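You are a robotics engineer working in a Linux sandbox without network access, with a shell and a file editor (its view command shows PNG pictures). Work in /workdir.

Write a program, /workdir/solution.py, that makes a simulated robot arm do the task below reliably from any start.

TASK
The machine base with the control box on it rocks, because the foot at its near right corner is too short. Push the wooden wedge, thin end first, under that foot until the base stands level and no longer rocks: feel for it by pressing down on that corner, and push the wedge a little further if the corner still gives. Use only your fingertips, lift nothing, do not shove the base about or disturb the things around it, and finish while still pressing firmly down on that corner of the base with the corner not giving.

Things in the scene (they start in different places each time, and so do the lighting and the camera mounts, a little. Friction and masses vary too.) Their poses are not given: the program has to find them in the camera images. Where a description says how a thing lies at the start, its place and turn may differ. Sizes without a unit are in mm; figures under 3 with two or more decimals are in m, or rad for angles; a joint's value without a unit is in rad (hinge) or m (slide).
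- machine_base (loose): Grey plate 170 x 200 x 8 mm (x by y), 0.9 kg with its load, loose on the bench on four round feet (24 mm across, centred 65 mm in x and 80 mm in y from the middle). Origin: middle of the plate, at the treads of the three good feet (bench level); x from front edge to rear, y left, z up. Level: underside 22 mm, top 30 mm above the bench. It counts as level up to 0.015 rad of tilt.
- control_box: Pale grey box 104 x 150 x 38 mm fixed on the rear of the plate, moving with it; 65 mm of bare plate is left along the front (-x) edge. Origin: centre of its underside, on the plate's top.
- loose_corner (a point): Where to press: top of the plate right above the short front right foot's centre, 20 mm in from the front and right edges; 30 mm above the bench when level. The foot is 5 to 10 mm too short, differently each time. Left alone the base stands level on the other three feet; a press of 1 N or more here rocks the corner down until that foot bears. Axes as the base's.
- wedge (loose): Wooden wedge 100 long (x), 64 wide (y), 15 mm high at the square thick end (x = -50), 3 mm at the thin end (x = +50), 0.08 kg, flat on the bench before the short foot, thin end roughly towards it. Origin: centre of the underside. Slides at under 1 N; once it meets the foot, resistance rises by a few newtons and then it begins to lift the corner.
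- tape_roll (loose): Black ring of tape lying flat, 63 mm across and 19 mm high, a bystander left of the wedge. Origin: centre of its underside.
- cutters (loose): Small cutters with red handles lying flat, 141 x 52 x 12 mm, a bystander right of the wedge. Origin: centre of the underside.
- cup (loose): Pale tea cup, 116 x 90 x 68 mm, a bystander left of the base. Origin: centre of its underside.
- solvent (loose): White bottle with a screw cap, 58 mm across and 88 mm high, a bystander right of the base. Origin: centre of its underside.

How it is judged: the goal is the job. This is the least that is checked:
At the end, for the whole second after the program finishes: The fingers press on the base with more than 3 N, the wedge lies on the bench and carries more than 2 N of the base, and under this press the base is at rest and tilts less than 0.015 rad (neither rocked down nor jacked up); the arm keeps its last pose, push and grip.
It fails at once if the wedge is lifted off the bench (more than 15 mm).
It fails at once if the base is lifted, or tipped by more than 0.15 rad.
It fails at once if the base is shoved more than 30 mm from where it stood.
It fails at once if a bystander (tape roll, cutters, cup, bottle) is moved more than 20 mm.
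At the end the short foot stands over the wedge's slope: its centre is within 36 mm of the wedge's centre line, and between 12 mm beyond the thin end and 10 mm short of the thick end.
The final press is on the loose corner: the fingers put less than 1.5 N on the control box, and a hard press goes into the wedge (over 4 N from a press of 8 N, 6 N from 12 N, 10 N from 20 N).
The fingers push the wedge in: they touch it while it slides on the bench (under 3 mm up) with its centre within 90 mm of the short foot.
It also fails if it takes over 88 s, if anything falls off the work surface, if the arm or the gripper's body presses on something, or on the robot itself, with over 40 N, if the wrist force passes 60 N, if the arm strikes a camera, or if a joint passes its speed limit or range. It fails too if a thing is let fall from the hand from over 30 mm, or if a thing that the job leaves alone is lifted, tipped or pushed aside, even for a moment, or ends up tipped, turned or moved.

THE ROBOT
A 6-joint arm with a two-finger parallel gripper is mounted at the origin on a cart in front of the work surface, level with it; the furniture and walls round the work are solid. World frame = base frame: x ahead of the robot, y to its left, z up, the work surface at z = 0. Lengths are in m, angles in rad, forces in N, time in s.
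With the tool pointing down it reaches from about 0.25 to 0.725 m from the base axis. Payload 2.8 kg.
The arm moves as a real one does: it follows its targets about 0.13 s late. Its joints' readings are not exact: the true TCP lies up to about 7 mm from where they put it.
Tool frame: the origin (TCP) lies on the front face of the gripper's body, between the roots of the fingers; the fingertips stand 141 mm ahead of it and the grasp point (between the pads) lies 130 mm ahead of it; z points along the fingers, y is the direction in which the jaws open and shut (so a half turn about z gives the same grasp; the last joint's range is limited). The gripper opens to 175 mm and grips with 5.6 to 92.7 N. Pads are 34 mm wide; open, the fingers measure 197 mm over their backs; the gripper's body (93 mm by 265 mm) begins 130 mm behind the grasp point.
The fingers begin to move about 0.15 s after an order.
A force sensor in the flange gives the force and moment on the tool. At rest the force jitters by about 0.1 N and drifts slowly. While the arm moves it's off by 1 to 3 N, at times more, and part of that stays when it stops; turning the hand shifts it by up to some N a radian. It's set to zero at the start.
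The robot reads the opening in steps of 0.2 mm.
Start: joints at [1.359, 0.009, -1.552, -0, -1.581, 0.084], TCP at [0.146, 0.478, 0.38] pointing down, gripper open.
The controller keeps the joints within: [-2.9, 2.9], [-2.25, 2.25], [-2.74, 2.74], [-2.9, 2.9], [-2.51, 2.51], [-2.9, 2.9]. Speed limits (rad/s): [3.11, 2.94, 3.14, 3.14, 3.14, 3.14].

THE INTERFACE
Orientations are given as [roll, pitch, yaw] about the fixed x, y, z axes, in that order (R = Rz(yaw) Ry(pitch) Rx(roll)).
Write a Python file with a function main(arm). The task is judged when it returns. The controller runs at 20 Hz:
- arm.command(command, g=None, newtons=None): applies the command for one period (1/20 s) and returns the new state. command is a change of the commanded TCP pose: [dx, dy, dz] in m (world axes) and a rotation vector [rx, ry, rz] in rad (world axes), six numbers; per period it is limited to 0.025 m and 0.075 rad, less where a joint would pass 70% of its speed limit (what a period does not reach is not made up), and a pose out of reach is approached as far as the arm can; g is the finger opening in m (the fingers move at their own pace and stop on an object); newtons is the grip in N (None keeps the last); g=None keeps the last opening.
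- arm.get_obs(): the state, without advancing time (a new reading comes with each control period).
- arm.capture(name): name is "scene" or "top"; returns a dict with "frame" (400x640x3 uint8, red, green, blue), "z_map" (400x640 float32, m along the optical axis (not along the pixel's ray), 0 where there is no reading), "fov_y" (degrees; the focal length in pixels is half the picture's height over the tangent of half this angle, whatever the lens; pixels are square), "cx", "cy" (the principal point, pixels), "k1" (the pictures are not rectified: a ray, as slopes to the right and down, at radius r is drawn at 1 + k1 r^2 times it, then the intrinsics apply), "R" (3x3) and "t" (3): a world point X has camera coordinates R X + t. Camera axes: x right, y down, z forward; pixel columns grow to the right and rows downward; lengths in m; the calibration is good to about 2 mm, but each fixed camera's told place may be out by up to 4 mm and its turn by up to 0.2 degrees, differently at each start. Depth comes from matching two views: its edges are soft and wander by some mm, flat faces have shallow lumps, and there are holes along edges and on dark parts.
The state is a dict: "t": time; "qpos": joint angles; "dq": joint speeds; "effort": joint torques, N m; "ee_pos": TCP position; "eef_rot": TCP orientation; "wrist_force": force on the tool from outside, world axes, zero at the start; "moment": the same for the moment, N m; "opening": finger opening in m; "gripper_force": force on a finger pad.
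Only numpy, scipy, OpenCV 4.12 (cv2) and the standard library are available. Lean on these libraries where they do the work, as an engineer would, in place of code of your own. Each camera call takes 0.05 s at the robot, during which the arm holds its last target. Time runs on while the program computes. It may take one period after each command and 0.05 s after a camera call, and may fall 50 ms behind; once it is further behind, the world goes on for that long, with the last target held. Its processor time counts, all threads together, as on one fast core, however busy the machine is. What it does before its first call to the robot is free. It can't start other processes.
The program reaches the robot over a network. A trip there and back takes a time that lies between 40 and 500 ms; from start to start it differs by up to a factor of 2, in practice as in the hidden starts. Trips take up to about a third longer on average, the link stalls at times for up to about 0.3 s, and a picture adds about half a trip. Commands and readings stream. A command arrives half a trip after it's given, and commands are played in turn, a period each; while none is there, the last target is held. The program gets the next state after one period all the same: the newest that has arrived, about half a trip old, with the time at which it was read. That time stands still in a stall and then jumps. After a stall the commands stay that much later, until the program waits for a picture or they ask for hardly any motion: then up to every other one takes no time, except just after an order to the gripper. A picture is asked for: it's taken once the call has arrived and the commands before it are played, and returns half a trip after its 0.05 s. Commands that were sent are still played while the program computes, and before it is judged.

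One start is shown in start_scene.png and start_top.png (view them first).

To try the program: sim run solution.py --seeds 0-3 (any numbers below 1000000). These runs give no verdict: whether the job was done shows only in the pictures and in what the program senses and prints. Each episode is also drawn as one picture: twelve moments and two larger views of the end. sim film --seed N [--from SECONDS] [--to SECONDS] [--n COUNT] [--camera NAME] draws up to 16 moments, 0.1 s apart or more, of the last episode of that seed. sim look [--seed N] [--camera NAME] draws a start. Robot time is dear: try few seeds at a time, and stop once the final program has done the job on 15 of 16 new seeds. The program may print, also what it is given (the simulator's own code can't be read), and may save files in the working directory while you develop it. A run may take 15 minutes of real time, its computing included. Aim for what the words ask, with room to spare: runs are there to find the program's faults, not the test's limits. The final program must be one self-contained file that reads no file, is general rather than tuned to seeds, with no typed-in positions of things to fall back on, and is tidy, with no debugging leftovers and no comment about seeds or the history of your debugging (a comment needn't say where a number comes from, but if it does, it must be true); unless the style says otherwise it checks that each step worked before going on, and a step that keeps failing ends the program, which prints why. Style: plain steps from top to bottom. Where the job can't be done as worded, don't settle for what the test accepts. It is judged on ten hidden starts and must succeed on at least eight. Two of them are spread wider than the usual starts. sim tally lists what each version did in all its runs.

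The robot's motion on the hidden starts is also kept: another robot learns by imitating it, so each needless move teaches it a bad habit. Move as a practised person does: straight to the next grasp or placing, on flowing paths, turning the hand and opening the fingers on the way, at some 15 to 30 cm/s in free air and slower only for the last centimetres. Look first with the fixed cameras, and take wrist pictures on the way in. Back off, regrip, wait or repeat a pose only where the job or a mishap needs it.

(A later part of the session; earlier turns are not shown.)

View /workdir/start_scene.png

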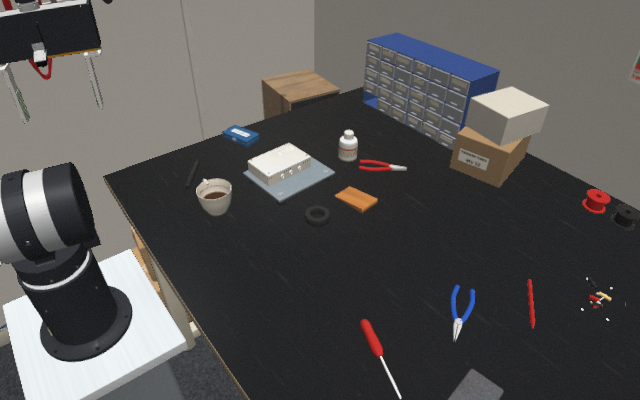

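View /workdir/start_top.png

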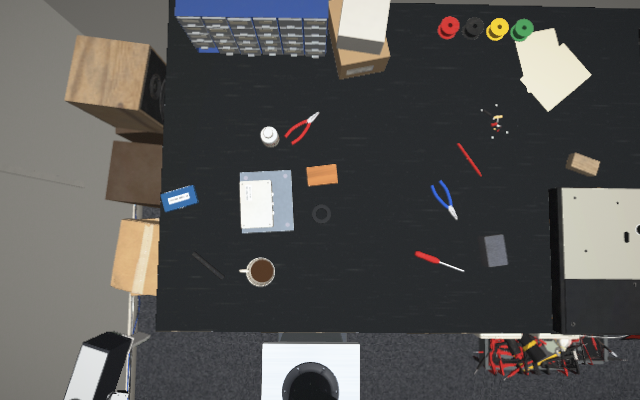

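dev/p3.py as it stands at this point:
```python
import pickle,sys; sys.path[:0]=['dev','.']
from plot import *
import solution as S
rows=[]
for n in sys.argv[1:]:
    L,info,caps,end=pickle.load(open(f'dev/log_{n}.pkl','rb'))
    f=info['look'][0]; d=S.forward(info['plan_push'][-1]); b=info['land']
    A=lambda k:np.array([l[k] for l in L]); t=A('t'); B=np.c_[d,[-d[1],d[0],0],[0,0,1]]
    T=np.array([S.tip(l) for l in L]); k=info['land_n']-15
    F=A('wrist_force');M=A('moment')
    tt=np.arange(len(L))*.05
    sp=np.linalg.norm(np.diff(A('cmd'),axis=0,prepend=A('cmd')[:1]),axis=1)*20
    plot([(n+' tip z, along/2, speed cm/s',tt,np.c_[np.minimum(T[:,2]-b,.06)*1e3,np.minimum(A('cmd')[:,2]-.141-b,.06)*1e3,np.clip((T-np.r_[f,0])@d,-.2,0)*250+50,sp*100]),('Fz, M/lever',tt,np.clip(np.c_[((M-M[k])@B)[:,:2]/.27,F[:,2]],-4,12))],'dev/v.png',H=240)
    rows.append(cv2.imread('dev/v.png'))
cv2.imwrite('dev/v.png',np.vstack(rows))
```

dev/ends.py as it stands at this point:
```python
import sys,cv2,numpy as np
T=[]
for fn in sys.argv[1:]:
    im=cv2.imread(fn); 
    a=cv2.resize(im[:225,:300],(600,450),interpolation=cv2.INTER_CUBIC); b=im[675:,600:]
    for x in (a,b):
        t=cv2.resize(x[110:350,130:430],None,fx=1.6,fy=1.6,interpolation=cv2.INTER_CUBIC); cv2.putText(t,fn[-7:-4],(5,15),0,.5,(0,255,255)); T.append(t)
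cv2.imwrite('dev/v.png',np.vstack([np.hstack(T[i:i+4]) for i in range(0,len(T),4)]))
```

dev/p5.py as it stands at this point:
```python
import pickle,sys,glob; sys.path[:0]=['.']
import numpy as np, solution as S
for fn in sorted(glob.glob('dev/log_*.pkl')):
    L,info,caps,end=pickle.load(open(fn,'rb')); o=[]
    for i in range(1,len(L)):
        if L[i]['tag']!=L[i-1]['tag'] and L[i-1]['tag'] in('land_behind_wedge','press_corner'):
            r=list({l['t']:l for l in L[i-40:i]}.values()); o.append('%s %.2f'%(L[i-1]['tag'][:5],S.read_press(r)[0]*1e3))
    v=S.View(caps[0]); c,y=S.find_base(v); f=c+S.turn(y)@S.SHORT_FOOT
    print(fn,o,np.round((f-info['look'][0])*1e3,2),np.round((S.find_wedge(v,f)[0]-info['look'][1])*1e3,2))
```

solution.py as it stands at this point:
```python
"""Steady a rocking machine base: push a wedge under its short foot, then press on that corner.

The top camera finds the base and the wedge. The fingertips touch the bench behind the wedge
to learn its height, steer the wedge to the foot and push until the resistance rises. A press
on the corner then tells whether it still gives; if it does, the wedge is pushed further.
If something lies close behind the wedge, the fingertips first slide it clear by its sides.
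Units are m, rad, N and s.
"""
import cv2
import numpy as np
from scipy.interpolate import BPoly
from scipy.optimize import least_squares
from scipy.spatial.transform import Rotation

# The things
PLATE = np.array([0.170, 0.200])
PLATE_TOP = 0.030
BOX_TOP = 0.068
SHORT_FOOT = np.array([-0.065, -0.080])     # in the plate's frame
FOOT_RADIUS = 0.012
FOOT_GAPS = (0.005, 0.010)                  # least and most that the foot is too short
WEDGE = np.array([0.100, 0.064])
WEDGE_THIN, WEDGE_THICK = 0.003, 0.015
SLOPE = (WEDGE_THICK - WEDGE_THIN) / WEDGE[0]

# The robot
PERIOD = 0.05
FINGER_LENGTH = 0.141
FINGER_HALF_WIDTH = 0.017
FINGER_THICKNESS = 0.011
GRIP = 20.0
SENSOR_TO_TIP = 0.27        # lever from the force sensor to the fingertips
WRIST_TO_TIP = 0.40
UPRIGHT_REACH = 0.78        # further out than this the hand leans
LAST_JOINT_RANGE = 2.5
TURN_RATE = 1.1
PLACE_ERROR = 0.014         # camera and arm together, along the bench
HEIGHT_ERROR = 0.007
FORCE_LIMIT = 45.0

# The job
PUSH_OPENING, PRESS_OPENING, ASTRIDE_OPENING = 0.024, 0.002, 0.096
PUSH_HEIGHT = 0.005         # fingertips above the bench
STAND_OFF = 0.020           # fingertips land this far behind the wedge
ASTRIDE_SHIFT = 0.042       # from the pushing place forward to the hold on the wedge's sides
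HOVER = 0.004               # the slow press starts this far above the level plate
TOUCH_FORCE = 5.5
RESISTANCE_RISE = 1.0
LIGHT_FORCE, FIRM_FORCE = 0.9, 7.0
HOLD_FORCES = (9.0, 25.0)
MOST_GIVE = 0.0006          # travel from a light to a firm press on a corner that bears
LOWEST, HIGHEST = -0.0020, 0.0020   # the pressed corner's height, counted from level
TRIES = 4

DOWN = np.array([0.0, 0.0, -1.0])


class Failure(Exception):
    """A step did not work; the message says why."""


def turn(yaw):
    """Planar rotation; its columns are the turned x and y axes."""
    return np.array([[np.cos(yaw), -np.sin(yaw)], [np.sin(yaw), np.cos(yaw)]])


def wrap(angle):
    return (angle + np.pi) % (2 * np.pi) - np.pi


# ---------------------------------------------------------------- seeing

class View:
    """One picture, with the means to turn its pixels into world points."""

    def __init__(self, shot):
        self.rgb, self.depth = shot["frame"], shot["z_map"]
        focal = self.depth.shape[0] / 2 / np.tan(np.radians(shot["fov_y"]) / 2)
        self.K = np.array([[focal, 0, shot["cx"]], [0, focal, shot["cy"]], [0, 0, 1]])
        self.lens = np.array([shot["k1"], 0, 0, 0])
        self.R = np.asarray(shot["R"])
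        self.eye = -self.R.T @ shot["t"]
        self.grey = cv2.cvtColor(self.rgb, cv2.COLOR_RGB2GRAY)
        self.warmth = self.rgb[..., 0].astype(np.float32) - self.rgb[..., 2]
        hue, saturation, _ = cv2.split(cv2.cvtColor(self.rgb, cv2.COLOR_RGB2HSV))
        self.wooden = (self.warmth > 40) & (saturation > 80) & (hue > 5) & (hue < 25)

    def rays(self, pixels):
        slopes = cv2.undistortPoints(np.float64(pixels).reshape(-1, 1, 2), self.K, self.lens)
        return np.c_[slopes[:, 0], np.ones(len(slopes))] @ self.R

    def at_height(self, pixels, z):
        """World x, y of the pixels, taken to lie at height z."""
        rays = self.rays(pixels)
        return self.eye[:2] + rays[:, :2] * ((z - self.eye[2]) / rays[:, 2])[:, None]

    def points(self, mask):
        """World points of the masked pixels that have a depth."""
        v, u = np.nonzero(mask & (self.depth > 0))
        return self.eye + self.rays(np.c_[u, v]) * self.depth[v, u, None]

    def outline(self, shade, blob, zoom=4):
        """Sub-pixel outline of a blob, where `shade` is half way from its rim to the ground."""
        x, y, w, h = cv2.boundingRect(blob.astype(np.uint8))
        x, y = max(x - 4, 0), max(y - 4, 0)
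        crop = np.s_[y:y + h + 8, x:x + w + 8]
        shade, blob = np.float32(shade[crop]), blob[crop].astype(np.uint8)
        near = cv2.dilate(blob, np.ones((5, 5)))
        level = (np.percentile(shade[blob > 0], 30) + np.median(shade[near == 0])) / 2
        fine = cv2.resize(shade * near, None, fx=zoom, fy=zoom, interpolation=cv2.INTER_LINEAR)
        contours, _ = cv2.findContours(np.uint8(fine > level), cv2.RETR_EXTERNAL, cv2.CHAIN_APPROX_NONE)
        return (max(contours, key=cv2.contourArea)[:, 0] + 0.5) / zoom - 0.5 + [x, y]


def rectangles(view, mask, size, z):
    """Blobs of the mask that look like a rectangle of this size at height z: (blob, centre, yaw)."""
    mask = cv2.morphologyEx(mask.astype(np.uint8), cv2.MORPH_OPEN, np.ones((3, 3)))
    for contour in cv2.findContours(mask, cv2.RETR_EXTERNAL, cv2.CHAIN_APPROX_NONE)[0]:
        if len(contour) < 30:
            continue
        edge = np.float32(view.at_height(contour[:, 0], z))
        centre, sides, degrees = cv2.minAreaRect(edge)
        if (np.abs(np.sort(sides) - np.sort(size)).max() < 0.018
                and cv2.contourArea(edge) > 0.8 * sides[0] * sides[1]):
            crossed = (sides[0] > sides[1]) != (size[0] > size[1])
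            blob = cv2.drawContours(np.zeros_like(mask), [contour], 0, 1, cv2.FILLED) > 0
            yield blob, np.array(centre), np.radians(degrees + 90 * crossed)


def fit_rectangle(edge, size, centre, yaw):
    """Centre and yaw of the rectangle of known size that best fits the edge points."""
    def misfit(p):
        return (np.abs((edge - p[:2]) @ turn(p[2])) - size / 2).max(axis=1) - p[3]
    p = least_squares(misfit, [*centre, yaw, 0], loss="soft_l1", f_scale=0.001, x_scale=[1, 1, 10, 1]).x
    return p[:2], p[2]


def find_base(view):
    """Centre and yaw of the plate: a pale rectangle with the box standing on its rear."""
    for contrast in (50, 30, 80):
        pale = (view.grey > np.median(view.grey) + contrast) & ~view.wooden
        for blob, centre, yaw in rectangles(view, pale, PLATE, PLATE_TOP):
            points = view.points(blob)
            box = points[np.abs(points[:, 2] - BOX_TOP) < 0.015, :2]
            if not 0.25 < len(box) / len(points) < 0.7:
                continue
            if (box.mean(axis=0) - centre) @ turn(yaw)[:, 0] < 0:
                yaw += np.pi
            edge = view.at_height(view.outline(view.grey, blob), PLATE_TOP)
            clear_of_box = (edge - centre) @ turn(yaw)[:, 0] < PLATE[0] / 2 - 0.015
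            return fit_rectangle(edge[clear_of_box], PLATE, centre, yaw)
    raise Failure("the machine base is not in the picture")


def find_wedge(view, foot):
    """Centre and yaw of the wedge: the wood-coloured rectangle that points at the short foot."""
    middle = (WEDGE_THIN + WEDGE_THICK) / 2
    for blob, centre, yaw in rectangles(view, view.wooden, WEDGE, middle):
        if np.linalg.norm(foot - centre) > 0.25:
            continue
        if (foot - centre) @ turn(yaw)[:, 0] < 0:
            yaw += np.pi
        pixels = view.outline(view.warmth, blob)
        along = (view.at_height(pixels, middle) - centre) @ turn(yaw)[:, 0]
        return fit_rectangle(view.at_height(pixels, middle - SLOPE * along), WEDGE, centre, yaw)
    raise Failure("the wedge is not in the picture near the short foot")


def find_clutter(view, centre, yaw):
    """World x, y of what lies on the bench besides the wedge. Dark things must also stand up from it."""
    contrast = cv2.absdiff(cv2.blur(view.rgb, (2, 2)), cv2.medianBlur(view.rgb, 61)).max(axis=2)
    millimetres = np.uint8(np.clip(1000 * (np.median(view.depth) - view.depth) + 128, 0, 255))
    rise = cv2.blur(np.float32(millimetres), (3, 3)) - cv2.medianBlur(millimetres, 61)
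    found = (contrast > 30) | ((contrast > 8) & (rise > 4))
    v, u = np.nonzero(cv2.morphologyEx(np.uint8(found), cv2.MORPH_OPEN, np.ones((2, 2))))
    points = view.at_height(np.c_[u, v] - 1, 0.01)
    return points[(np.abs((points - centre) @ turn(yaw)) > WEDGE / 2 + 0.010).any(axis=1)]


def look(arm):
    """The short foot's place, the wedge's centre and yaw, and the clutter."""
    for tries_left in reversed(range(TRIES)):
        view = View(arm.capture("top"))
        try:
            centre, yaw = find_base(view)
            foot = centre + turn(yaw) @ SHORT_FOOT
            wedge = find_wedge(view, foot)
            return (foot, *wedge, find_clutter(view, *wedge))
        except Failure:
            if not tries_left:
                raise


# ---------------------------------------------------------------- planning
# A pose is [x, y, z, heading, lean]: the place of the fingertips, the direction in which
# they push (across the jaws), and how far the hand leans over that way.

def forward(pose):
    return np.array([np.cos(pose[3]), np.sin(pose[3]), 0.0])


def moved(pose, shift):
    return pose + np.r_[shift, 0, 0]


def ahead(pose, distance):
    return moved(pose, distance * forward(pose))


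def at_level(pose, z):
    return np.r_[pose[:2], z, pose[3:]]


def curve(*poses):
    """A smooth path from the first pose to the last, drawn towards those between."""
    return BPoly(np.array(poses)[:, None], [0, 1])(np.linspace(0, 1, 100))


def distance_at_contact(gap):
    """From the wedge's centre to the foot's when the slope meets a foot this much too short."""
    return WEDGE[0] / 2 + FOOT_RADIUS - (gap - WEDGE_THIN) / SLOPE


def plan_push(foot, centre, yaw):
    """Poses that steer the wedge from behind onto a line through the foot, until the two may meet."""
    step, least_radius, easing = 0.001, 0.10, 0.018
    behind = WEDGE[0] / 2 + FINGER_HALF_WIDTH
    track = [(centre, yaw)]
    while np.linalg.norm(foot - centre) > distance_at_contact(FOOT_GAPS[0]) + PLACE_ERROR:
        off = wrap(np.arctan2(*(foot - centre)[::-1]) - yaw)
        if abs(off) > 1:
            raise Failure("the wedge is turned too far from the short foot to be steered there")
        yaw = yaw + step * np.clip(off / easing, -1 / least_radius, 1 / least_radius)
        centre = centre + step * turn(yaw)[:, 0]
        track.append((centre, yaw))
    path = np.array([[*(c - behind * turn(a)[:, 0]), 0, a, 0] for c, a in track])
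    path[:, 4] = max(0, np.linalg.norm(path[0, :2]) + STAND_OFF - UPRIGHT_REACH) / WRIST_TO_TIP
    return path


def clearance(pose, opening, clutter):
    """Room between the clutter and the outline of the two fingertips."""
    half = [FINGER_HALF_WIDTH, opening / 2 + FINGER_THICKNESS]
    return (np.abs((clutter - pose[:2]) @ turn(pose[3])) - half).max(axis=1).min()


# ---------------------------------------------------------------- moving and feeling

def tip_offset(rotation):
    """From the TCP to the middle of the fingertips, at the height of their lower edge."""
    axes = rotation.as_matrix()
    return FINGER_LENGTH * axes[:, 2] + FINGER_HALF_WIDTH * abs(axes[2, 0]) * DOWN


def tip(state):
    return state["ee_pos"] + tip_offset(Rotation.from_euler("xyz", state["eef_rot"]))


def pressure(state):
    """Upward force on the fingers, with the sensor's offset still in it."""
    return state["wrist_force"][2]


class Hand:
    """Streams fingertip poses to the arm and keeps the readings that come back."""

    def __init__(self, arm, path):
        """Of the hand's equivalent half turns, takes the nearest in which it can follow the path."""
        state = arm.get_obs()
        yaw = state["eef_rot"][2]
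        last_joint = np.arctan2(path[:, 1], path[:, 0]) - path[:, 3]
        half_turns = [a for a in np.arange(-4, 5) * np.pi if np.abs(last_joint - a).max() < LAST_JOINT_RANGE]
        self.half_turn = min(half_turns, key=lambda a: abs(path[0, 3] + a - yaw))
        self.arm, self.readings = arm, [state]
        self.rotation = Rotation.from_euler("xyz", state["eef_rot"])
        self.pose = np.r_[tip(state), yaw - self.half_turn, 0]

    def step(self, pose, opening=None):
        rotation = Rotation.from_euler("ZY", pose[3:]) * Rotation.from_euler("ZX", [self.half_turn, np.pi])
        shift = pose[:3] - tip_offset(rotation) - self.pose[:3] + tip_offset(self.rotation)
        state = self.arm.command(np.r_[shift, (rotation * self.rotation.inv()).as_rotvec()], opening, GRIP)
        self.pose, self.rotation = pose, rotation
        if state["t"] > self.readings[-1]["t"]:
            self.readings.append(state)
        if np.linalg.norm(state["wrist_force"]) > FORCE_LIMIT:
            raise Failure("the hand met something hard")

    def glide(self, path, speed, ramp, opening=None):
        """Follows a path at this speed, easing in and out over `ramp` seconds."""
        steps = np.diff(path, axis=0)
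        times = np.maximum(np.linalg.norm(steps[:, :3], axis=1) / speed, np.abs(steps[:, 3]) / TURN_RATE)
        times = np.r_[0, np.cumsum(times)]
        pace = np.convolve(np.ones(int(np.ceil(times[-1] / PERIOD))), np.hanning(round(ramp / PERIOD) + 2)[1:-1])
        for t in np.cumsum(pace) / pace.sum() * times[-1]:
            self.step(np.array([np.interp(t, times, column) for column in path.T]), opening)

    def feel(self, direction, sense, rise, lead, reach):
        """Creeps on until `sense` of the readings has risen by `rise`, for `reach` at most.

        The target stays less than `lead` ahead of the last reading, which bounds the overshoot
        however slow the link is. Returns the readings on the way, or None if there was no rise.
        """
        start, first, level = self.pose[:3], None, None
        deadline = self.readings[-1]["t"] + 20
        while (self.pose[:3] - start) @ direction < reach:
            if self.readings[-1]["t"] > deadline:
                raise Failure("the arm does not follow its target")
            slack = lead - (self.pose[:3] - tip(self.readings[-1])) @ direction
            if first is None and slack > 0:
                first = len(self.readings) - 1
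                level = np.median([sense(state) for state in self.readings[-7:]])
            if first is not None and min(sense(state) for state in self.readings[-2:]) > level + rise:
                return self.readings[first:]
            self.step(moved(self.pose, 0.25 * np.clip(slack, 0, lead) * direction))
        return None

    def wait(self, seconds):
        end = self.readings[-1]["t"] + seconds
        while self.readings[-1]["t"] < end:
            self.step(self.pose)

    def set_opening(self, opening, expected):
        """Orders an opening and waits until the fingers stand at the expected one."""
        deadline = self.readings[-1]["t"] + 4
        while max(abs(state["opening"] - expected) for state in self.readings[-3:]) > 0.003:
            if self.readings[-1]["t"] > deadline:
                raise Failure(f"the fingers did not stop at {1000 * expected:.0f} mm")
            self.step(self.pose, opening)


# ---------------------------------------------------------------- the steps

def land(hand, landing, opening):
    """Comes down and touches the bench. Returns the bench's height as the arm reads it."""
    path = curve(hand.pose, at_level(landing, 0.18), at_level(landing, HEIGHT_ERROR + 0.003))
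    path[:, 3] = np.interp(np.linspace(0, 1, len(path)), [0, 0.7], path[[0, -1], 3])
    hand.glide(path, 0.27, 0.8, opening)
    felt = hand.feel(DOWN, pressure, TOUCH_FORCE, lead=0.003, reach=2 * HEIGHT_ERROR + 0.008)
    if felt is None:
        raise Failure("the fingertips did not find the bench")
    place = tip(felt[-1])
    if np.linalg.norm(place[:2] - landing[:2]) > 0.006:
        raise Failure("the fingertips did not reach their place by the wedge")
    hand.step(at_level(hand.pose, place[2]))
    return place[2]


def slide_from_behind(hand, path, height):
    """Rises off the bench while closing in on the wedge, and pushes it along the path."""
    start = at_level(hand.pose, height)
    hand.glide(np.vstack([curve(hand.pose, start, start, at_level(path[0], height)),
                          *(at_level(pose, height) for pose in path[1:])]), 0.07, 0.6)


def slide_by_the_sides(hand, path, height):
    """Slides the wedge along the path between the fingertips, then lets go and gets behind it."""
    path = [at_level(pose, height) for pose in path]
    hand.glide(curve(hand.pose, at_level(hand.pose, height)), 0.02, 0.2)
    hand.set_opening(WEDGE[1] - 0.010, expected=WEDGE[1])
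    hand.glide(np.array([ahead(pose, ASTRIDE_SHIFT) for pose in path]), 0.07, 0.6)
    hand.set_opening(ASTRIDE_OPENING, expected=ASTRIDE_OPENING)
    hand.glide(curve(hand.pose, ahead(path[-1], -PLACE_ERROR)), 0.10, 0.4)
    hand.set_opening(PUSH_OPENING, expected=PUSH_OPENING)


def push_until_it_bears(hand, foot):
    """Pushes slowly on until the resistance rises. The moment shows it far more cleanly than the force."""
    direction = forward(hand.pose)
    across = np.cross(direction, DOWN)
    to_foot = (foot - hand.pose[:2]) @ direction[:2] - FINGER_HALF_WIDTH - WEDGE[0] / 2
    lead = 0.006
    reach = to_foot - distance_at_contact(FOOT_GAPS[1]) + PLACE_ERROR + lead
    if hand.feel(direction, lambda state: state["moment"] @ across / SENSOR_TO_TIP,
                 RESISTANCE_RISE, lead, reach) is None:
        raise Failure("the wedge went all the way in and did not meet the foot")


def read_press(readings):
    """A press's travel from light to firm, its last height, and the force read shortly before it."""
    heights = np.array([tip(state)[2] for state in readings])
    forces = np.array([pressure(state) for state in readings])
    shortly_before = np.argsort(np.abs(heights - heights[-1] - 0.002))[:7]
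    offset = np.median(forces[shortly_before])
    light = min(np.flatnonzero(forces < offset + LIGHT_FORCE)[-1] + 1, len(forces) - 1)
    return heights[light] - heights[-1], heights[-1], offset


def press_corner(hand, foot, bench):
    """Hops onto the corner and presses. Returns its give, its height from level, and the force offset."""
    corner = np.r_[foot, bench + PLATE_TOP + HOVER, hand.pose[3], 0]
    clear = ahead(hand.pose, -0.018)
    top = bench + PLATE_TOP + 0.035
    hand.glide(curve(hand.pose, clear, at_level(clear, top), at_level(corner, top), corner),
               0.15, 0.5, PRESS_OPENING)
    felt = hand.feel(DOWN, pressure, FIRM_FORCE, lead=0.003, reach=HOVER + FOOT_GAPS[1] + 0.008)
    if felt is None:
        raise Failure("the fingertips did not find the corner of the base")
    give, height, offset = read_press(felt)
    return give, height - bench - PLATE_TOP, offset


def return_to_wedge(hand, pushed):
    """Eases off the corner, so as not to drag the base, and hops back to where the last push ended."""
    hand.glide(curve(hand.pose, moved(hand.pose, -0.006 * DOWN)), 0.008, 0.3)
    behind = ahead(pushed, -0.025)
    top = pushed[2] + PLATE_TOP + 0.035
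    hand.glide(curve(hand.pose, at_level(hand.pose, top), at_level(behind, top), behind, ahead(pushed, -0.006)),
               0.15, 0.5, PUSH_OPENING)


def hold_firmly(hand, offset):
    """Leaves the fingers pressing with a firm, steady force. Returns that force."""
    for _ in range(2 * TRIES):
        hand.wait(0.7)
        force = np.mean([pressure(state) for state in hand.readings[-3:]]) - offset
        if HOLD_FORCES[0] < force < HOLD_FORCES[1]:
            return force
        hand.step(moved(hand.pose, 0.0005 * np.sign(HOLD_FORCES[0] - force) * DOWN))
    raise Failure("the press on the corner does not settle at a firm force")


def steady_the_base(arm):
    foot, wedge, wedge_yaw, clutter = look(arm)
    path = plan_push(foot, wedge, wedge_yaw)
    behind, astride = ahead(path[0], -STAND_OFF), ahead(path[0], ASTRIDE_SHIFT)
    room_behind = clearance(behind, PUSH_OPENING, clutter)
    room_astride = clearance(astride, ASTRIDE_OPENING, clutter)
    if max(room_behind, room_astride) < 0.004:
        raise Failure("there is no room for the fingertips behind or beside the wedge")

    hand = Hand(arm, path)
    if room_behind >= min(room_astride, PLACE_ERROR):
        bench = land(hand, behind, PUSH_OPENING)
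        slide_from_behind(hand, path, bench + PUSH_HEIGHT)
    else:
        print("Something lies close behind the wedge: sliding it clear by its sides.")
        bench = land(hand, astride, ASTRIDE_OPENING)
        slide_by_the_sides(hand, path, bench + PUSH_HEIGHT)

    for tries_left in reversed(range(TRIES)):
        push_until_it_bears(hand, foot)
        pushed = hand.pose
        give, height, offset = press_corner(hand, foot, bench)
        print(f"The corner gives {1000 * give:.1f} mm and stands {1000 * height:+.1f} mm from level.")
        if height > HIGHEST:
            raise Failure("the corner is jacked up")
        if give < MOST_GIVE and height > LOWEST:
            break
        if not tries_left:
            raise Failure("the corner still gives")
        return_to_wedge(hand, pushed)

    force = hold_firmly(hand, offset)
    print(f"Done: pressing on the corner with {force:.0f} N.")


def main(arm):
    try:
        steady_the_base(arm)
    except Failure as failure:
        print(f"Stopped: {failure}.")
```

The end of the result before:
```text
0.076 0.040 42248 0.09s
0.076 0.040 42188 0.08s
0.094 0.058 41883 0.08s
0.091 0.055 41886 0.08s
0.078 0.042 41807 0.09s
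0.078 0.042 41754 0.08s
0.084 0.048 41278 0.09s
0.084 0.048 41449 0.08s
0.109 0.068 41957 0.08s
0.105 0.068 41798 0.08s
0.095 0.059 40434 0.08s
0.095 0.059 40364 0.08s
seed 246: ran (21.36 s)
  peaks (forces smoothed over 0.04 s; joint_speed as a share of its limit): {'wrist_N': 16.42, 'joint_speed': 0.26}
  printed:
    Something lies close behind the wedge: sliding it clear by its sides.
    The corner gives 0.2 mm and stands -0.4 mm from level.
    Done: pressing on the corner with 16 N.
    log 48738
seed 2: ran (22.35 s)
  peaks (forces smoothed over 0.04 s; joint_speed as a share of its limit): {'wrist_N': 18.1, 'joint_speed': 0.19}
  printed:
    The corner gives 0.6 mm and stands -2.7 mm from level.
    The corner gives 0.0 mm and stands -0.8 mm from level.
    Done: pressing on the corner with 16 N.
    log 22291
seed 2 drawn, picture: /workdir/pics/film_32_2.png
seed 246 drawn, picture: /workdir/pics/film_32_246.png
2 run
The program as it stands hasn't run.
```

```bash
cd /workdir; sim tally | tail -2|head -1; python3 dev/p3.py 48738 22291; cp dev/v.png dev/v1.png; python3 dev/p4.py 48738 22291; sim film --seed 246 --from 4 --to 13 --n 12; python3 -c "
import cv2,numpy as np
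cv2.imwrite('dev/v.png',np.vstack([cv2.imread('dev/v1.png'),cv2.imread('dev/v.png')[:,:1900]]))"
```

View /workdir/dev/v.png

```text
version 6, dev/t2.py: 2 runs, on seeds 2,246; peak wrist force 18 N, highest fall 0 mm, largest shift of a thing to be left alone 2 mm
48738 bench 4.2 dr 53 r 0.549 h -0.4 steer -0.12 foot in wedge [ 6. -1.] q6 1.33 Fend 15.7
22291 bench 3.9 dr -130 r 0.578 h -0.8 steer 0.13 foot in wedge [1. 1.] q6 0.85 Fend 15.3
picture: /workdir/pics/part_2_246.png
```

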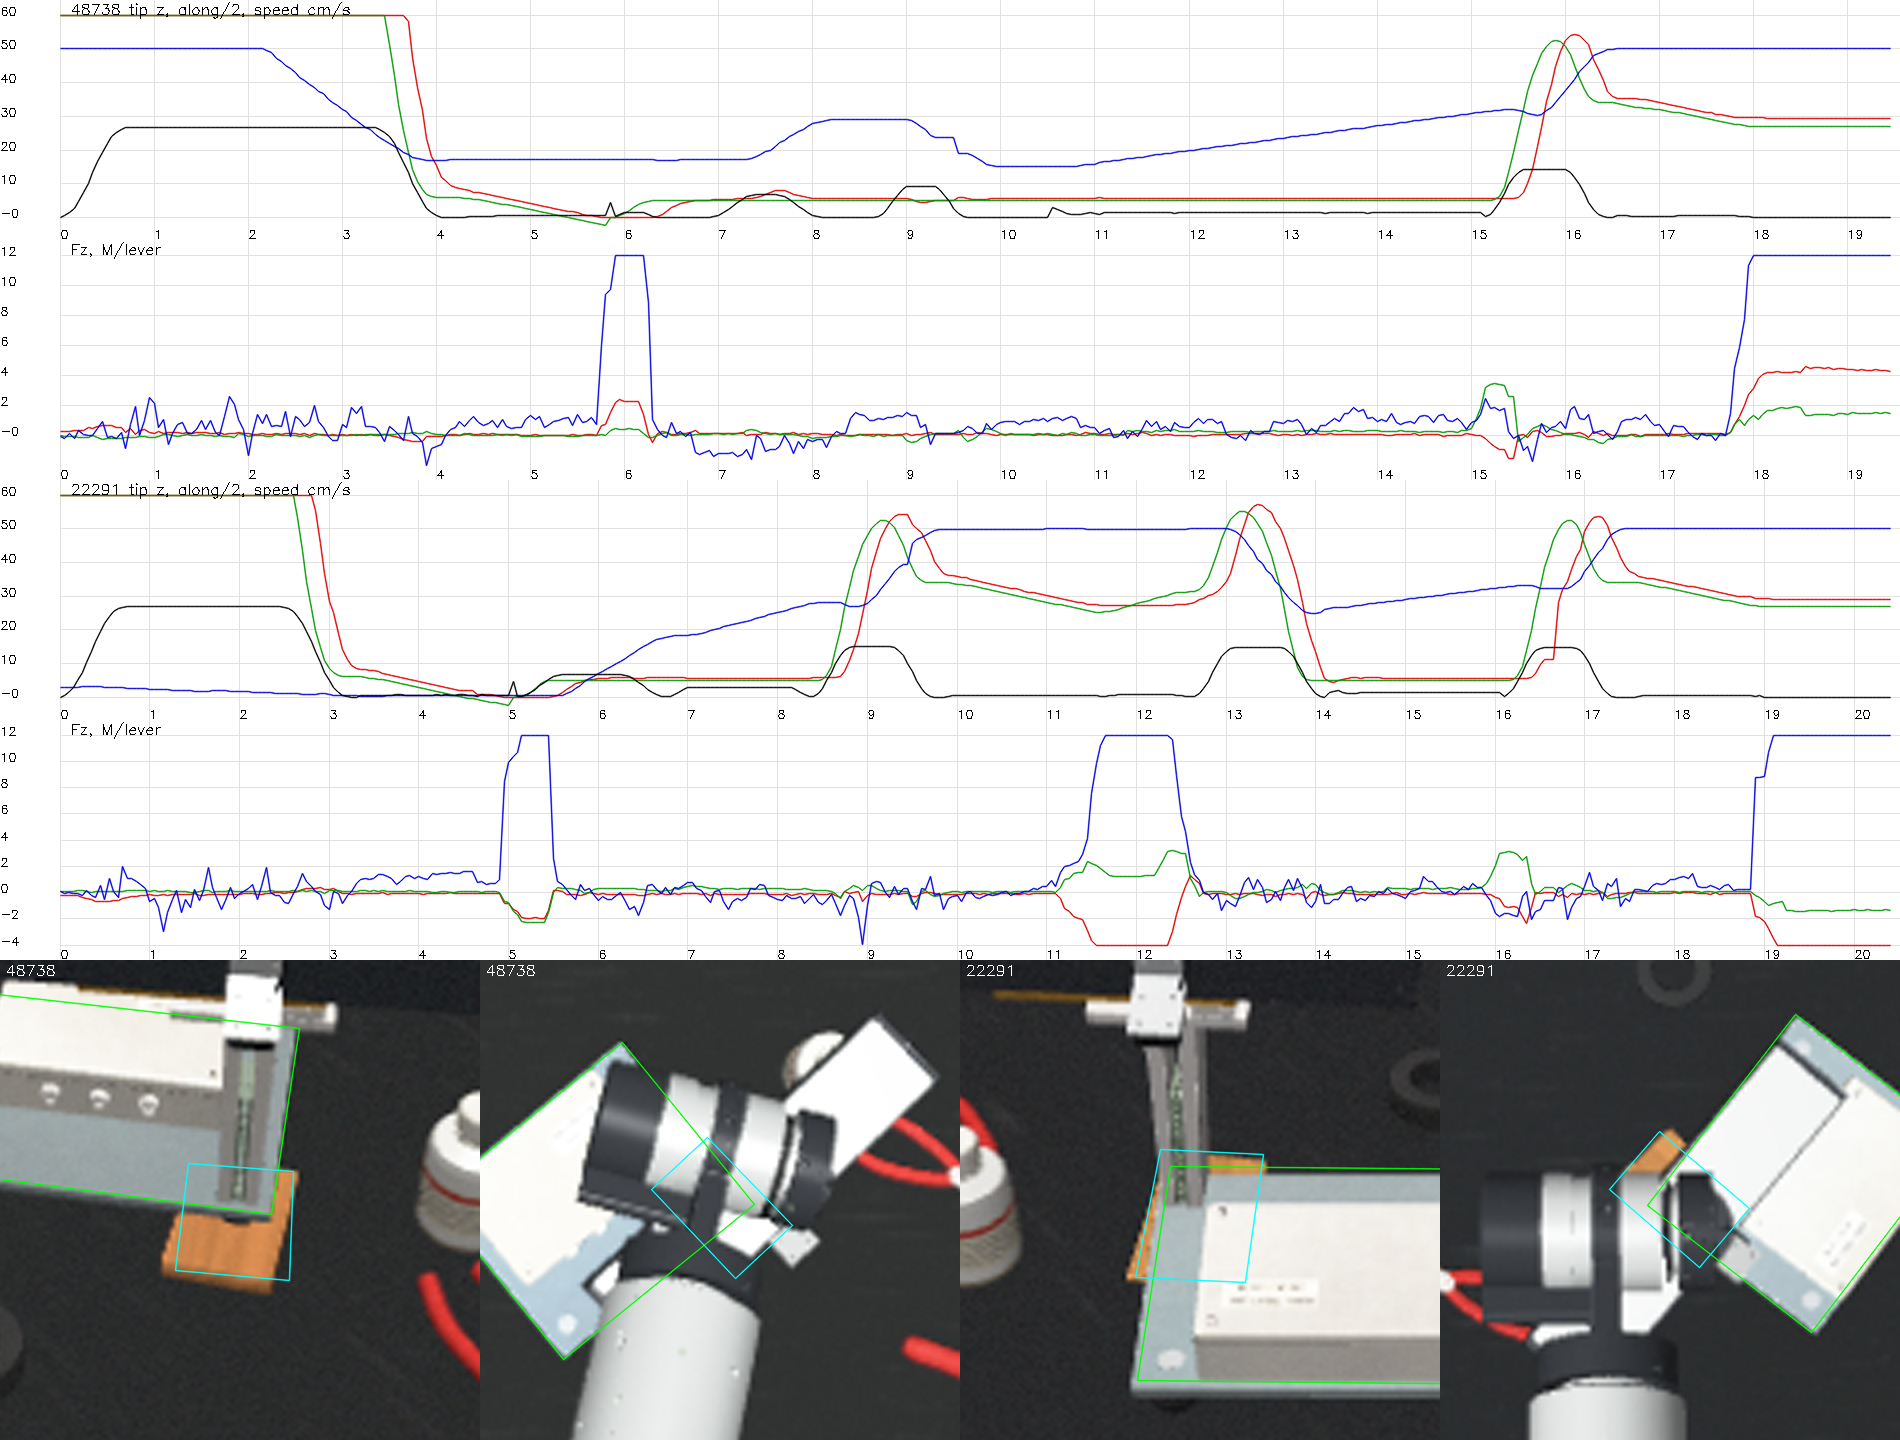

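```bash
cd /workdir; python3 - <<'E'
s=open('solution.py').read()
def rep(a,b):
    global s
    assert s.count(a)==1,a
    s=s.replace(a,b)
rep("heights[-1] - 0.002))[:7]","heights[-1] - 0.003))[:7]")
rep("""    hand.glide(np.array([ahead(pose, ASTRIDE_SHIFT) for pose in path]), 0.07, 0.6)
""","""    bearing_down = [moved(ahead(pose, ASTRIDE_SHIFT), 0.001 * DOWN) for pose in path]
    hand.glide(np.array([hand.pose, *bearing_down]), 0.03, 0.6)
""")
rep("0.15, 0.5, PRESS_OPENING","0.15, 0.7, PRESS_OPENING")
open('solution.py','w').write(s)
E
sed -i "s/'land_behind_wedge',/'land','land_behind_wedge',/" dev/p5.py; python3 dev/p5.py; cat solution.py dev/logtail.py > dev/t.py; sim run dev/t.py --seeds 246; python3 - <<'E'
import pickle,numpy as np,solution as S
L,info,*_=pickle.load(open('dev/log_48738.pkl','rb'))
print([(round((S.tip(l)[2]-info['land'])*1e3,1),round(l['wrist_force'][2],1)) for l in L if l['tag']=='slide_by_the_sides' and abs(l['opening']-.064)<.002][::3].__repr__().replace('np.float64',''))
E
```

```text
dev/log_22291.pkl ['land 0.01', 'press 1.83', 'press 0.00'] [0. 0.] [0. 0.]
dev/log_48738.pkl ['land 0.02', 'press 0.22'] [0. 0.] [0. 0.]
dev/log_54992.pkl ['land_ -0.00', 'press 0.17'] [0. 0.] [0. 0.]
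dev/log_77754.pkl ['land_ 0.02', 'press 0.78'] [0. 0.] [0. 0.]
dev/log_85061.pkl ['land_ 0.01', 'press 0.18'] [0. 0.] [0. 0.]
dev/log_92235.pkl ['land_ 0.07', 'press 0.52', 'press 0.27'] [0. 0.] [0. 0.]
seed 246: ran (22.17 s)
  peaks (forces smoothed over 0.04 s; joint_speed as a share of its limit): {'wrist_N': 16.2, 'joint_speed': 0.26}
  printed:
    Something lies close behind the wedge: sliding it clear by its sides.
    The corner gives 0.2 mm and stands -0.4 mm from level.
    Done: pressing on the corner with 15 N.
    log 48738
seed 246 drawn, picture: /workdir/pics/film_33_246.png
1 run
[((5.0), (-1.1)), ((5.2), (-1.0)), ((5.4), (-1.1)), ((5.5), (-1.2)), ((5.5), (-1.5)), ((5.5), (-0.8)), ((5.8), (-0.8)), ((5.6), (-1.2)), ((5.0), (2.6)), ((5.0), (3.2)), ((5.0), (5.7)), ((5.0), (6.8)), ((5.0), (7.2)), ((5.0), (6.9)), ((5.1), (6.4)), ((5.1), (7.2)), ((5.1), (7.0)), ((5.1), (6.7)), ((5.1), (6.7))]
```

```bash
cd /workdir; sim run solution.py --seeds 1000-1015 > dev/out.txt; grep -v -e drawn -e printed dev/out.txt | sed 's/(forces.*limit)//'; F=($(grep -o '/workdir/pics/film.*png' dev/out.txt)); python3 dev/ends.py ${F[@]:0:8}; cp dev/v.png dev/v1.png; python3 dev/ends.py ${F[@]:8}; sim tally | tail -2
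```

View /workdir/dev/v1.png

View /workdir/dev/v.png

```text
seed 1000: ran (16.18 s)
  peaks : {'wrist_N': 21.24, 'joint_speed': 0.34}
    The corner gives 0.1 mm and stands +0.0 mm from level.
    Done: pressing on the corner with 18 N.
seed 1001: ran (16.87 s)
  peaks : {'wrist_N': 25.49, 'joint_speed': 0.28}
    The corner gives 0.1 mm and stands +0.3 mm from level.
    Done: pressing on the corner with 16 N.
seed 1002: ran (15.31 s)
  peaks : {'wrist_N': 16.87, 'joint_speed': 0.18}
    The corner gives 0.1 mm and stands -0.5 mm from level.
    Done: pressing on the corner with 16 N.
seed 1003: ran (14.84 s, 0.07 s of it while the program computed)
  peaks : {'wrist_N': 17.13, 'joint_speed': 0.19}
    The corner gives 0.2 mm and stands -1.1 mm from level.
    Done: pressing on the corner with 16 N.
seed 1004: ran (15.72 s)
  peaks : {'wrist_N': 16.65, 'joint_speed': 0.2}
    The corner gives 0.1 mm and stands -1.1 mm from level.
    Done: pressing on the corner with 16 N.
seed 1005: ran (15.86 s)
  peaks : {'wrist_N': 22.31, 'joint_speed': 0.48}
    The corner gives 0.1 mm and stands +0.3 mm from level.
    Done: pressing on the corner with 16 N.
seed 1006: ran (17.0 s, 0.05 s of it while the program computed)
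  peaks : {'wrist_N': 18.75, 'joint_speed': 0.18}
    The corner gives 0.2 mm and stands -0.8 mm from level.
    Done: pressing on the corner with 17 N.
seed 1007: ran (16.82 s, 0.12 s of it while the program computed)
  peaks : {'wrist_N': 15.27, 'joint_speed': 0.28}
    The corner gives 0.2 mm and stands -0.9 mm from level.
    Done: pressing on the corner with 15 N.
seed 1008: ran (15.58 s)
  peaks : {'wrist_N': 27.94, 'joint_speed': 0.39}
    The corner gives 0.1 mm and stands +0.3 mm from level.
    Done: pressing on the corner with 18 N.
seed 1009: ran (17.1 s, 0.06 s of it while the program computed)
  peaks : {'wrist_N': 14.28, 'joint_speed': 0.24}
    The corner gives 0.1 mm and stands -0.2 mm from level.
    Done: pressing on the corner with 14 N.
seed 1010: ran (14.31 s, 0.05 s of it while the program computed)
  peaks : {'wrist_N': 17.29, 'joint_speed': 0.18}
    The corner gives 0.0 mm and stands -0.9 mm from level.
    Done: pressing on the corner with 16 N.
seed 1011: ran (15.42 s, 0.05 s of it while the program computed)
  peaks : {'wrist_N': 19.12, 'joint_speed': 0.32}
    The corner gives 0.1 mm and stands +0.1 mm from level.
    Done: pressing on the corner with 15 N.
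seed 1012: ran (17.31 s)
  peaks : {'wrist_N': 16.93, 'joint_speed': 0.26}
    The corner gives 0.2 mm and stands -0.9 mm from level.
    Done: pressing on the corner with 16 N.
seed 1013: ran (16.57 s)
  peaks : {'wrist_N': 16.82, 'joint_speed': 0.19}
    The corner gives 0.2 mm and stands -0.9 mm from level.
    Done: pressing on the corner with 16 N.
seed 1014: ran (17.41 s)
  peaks : {'wrist_N': 16.89, 'joint_speed': 0.2}
    The corner gives 0.2 mm and stands -0.3 mm from level.
    Done: pressing on the corner with 16 N.
seed 1015: ran (15.63 s, 0.05 s of it while the program computed)
  peaks : {'wrist_N': 22.8, 'joint_speed': 0.34}
    The corner gives 0.2 mm and stands -0.1 mm from level.
    Done: pressing on the corner with 20 N.
16 run
version 7, dev/t.py: 1 runs, on seeds 246; peak wrist force 16 N, highest fall 0 mm, largest shift of a thing to be left alone 2 mm
version 8, solution.py as it stands: 16 runs, on seeds 1000-1015; peak wrist force 28 N, highest fall 0 mm, largest shift of a thing to be left alone 3 mm
```

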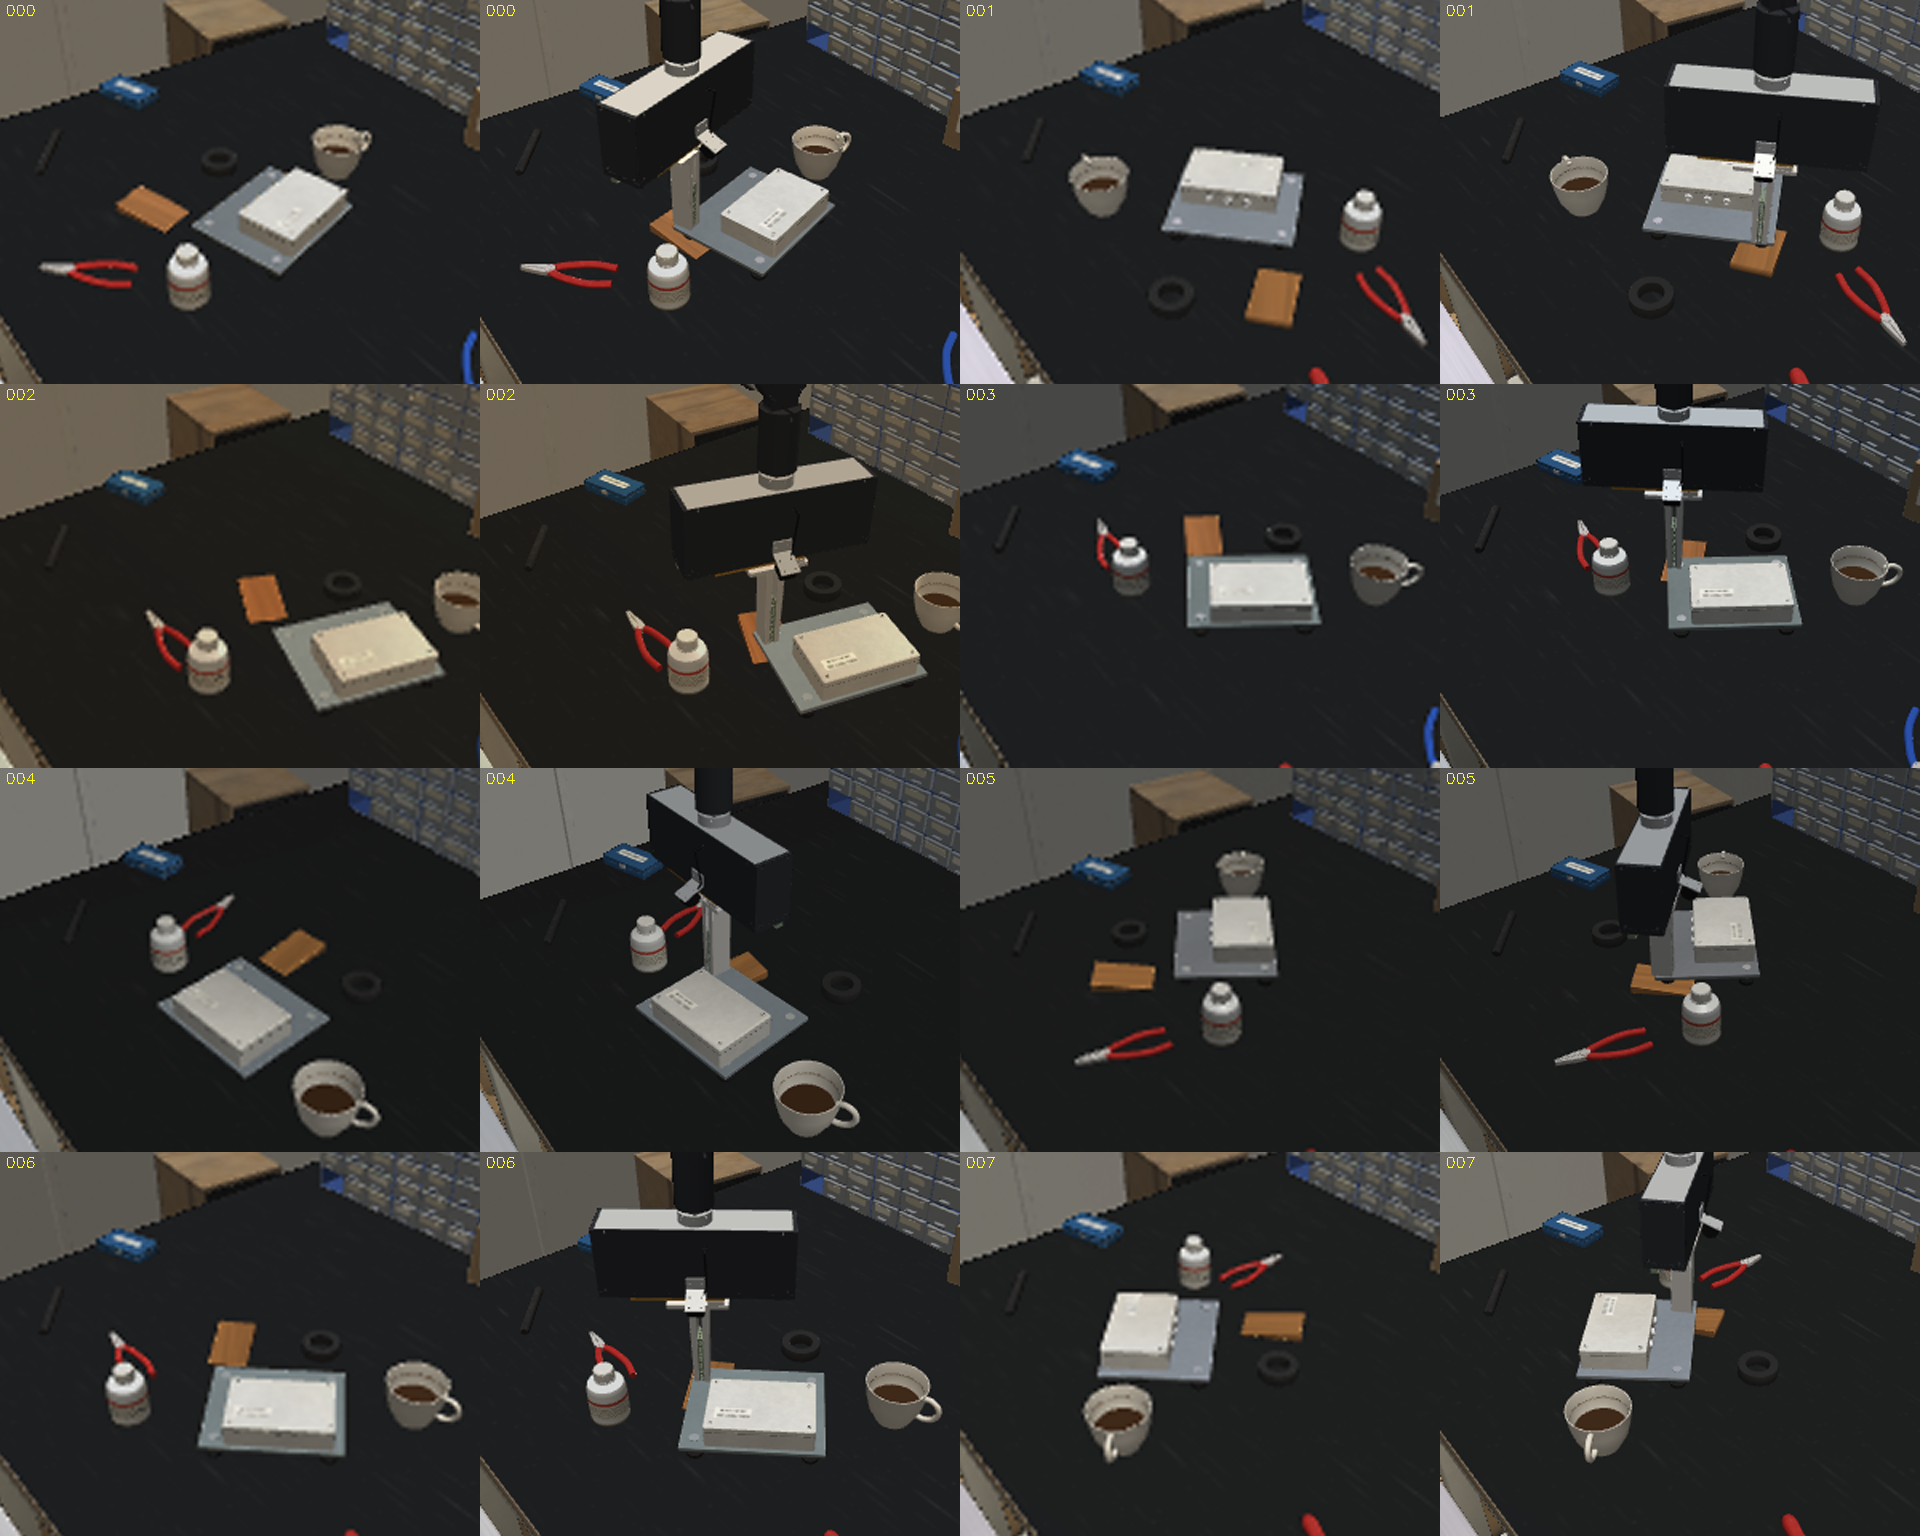

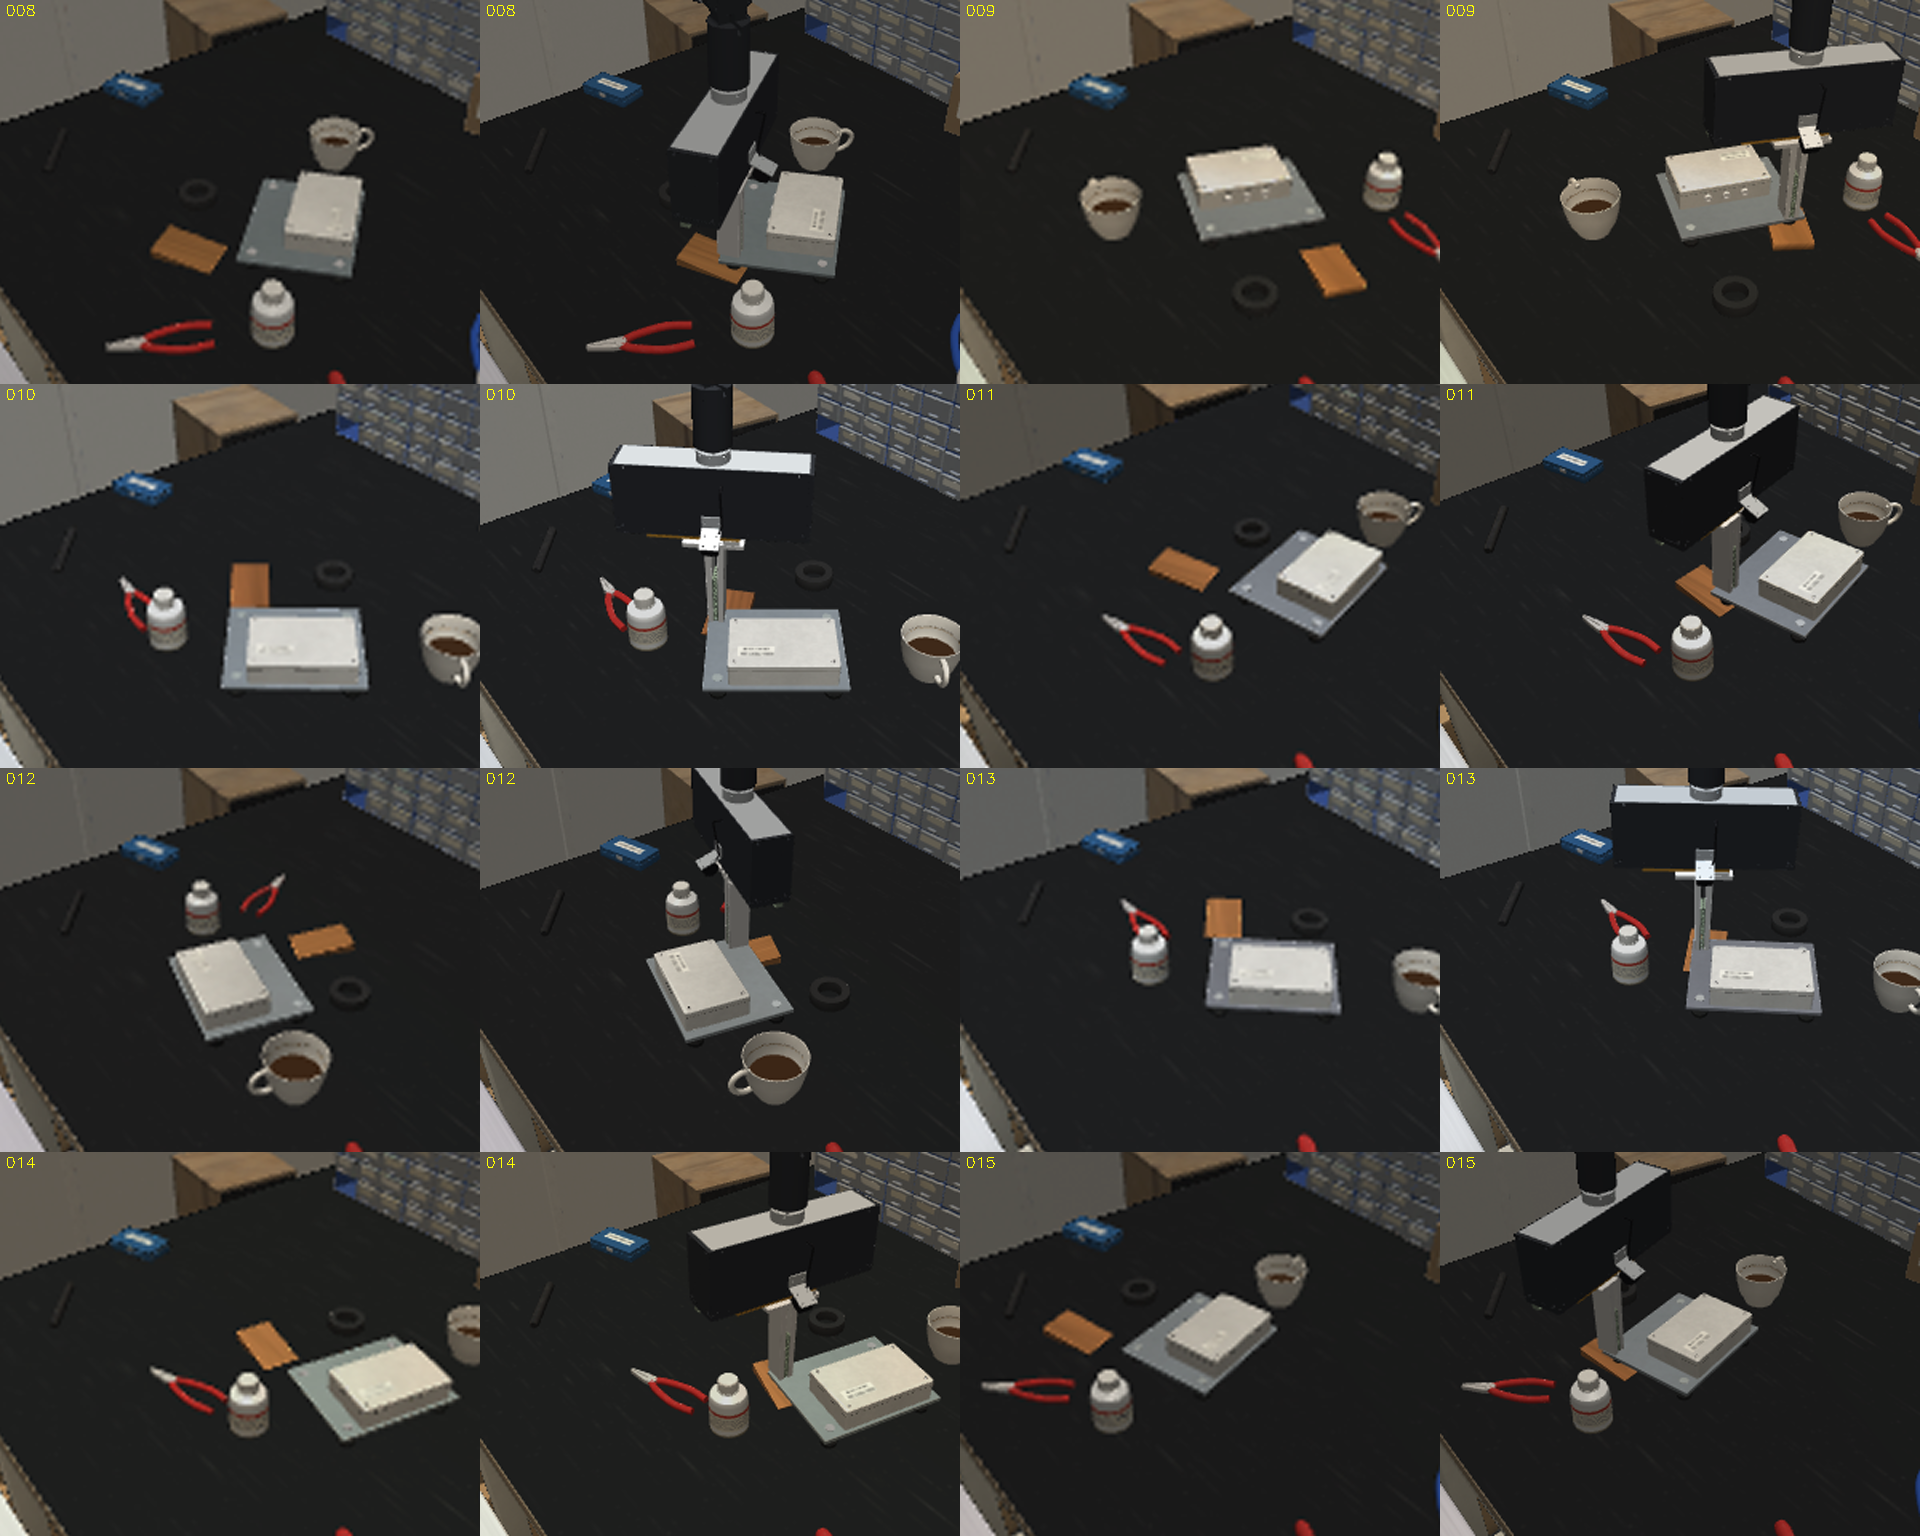

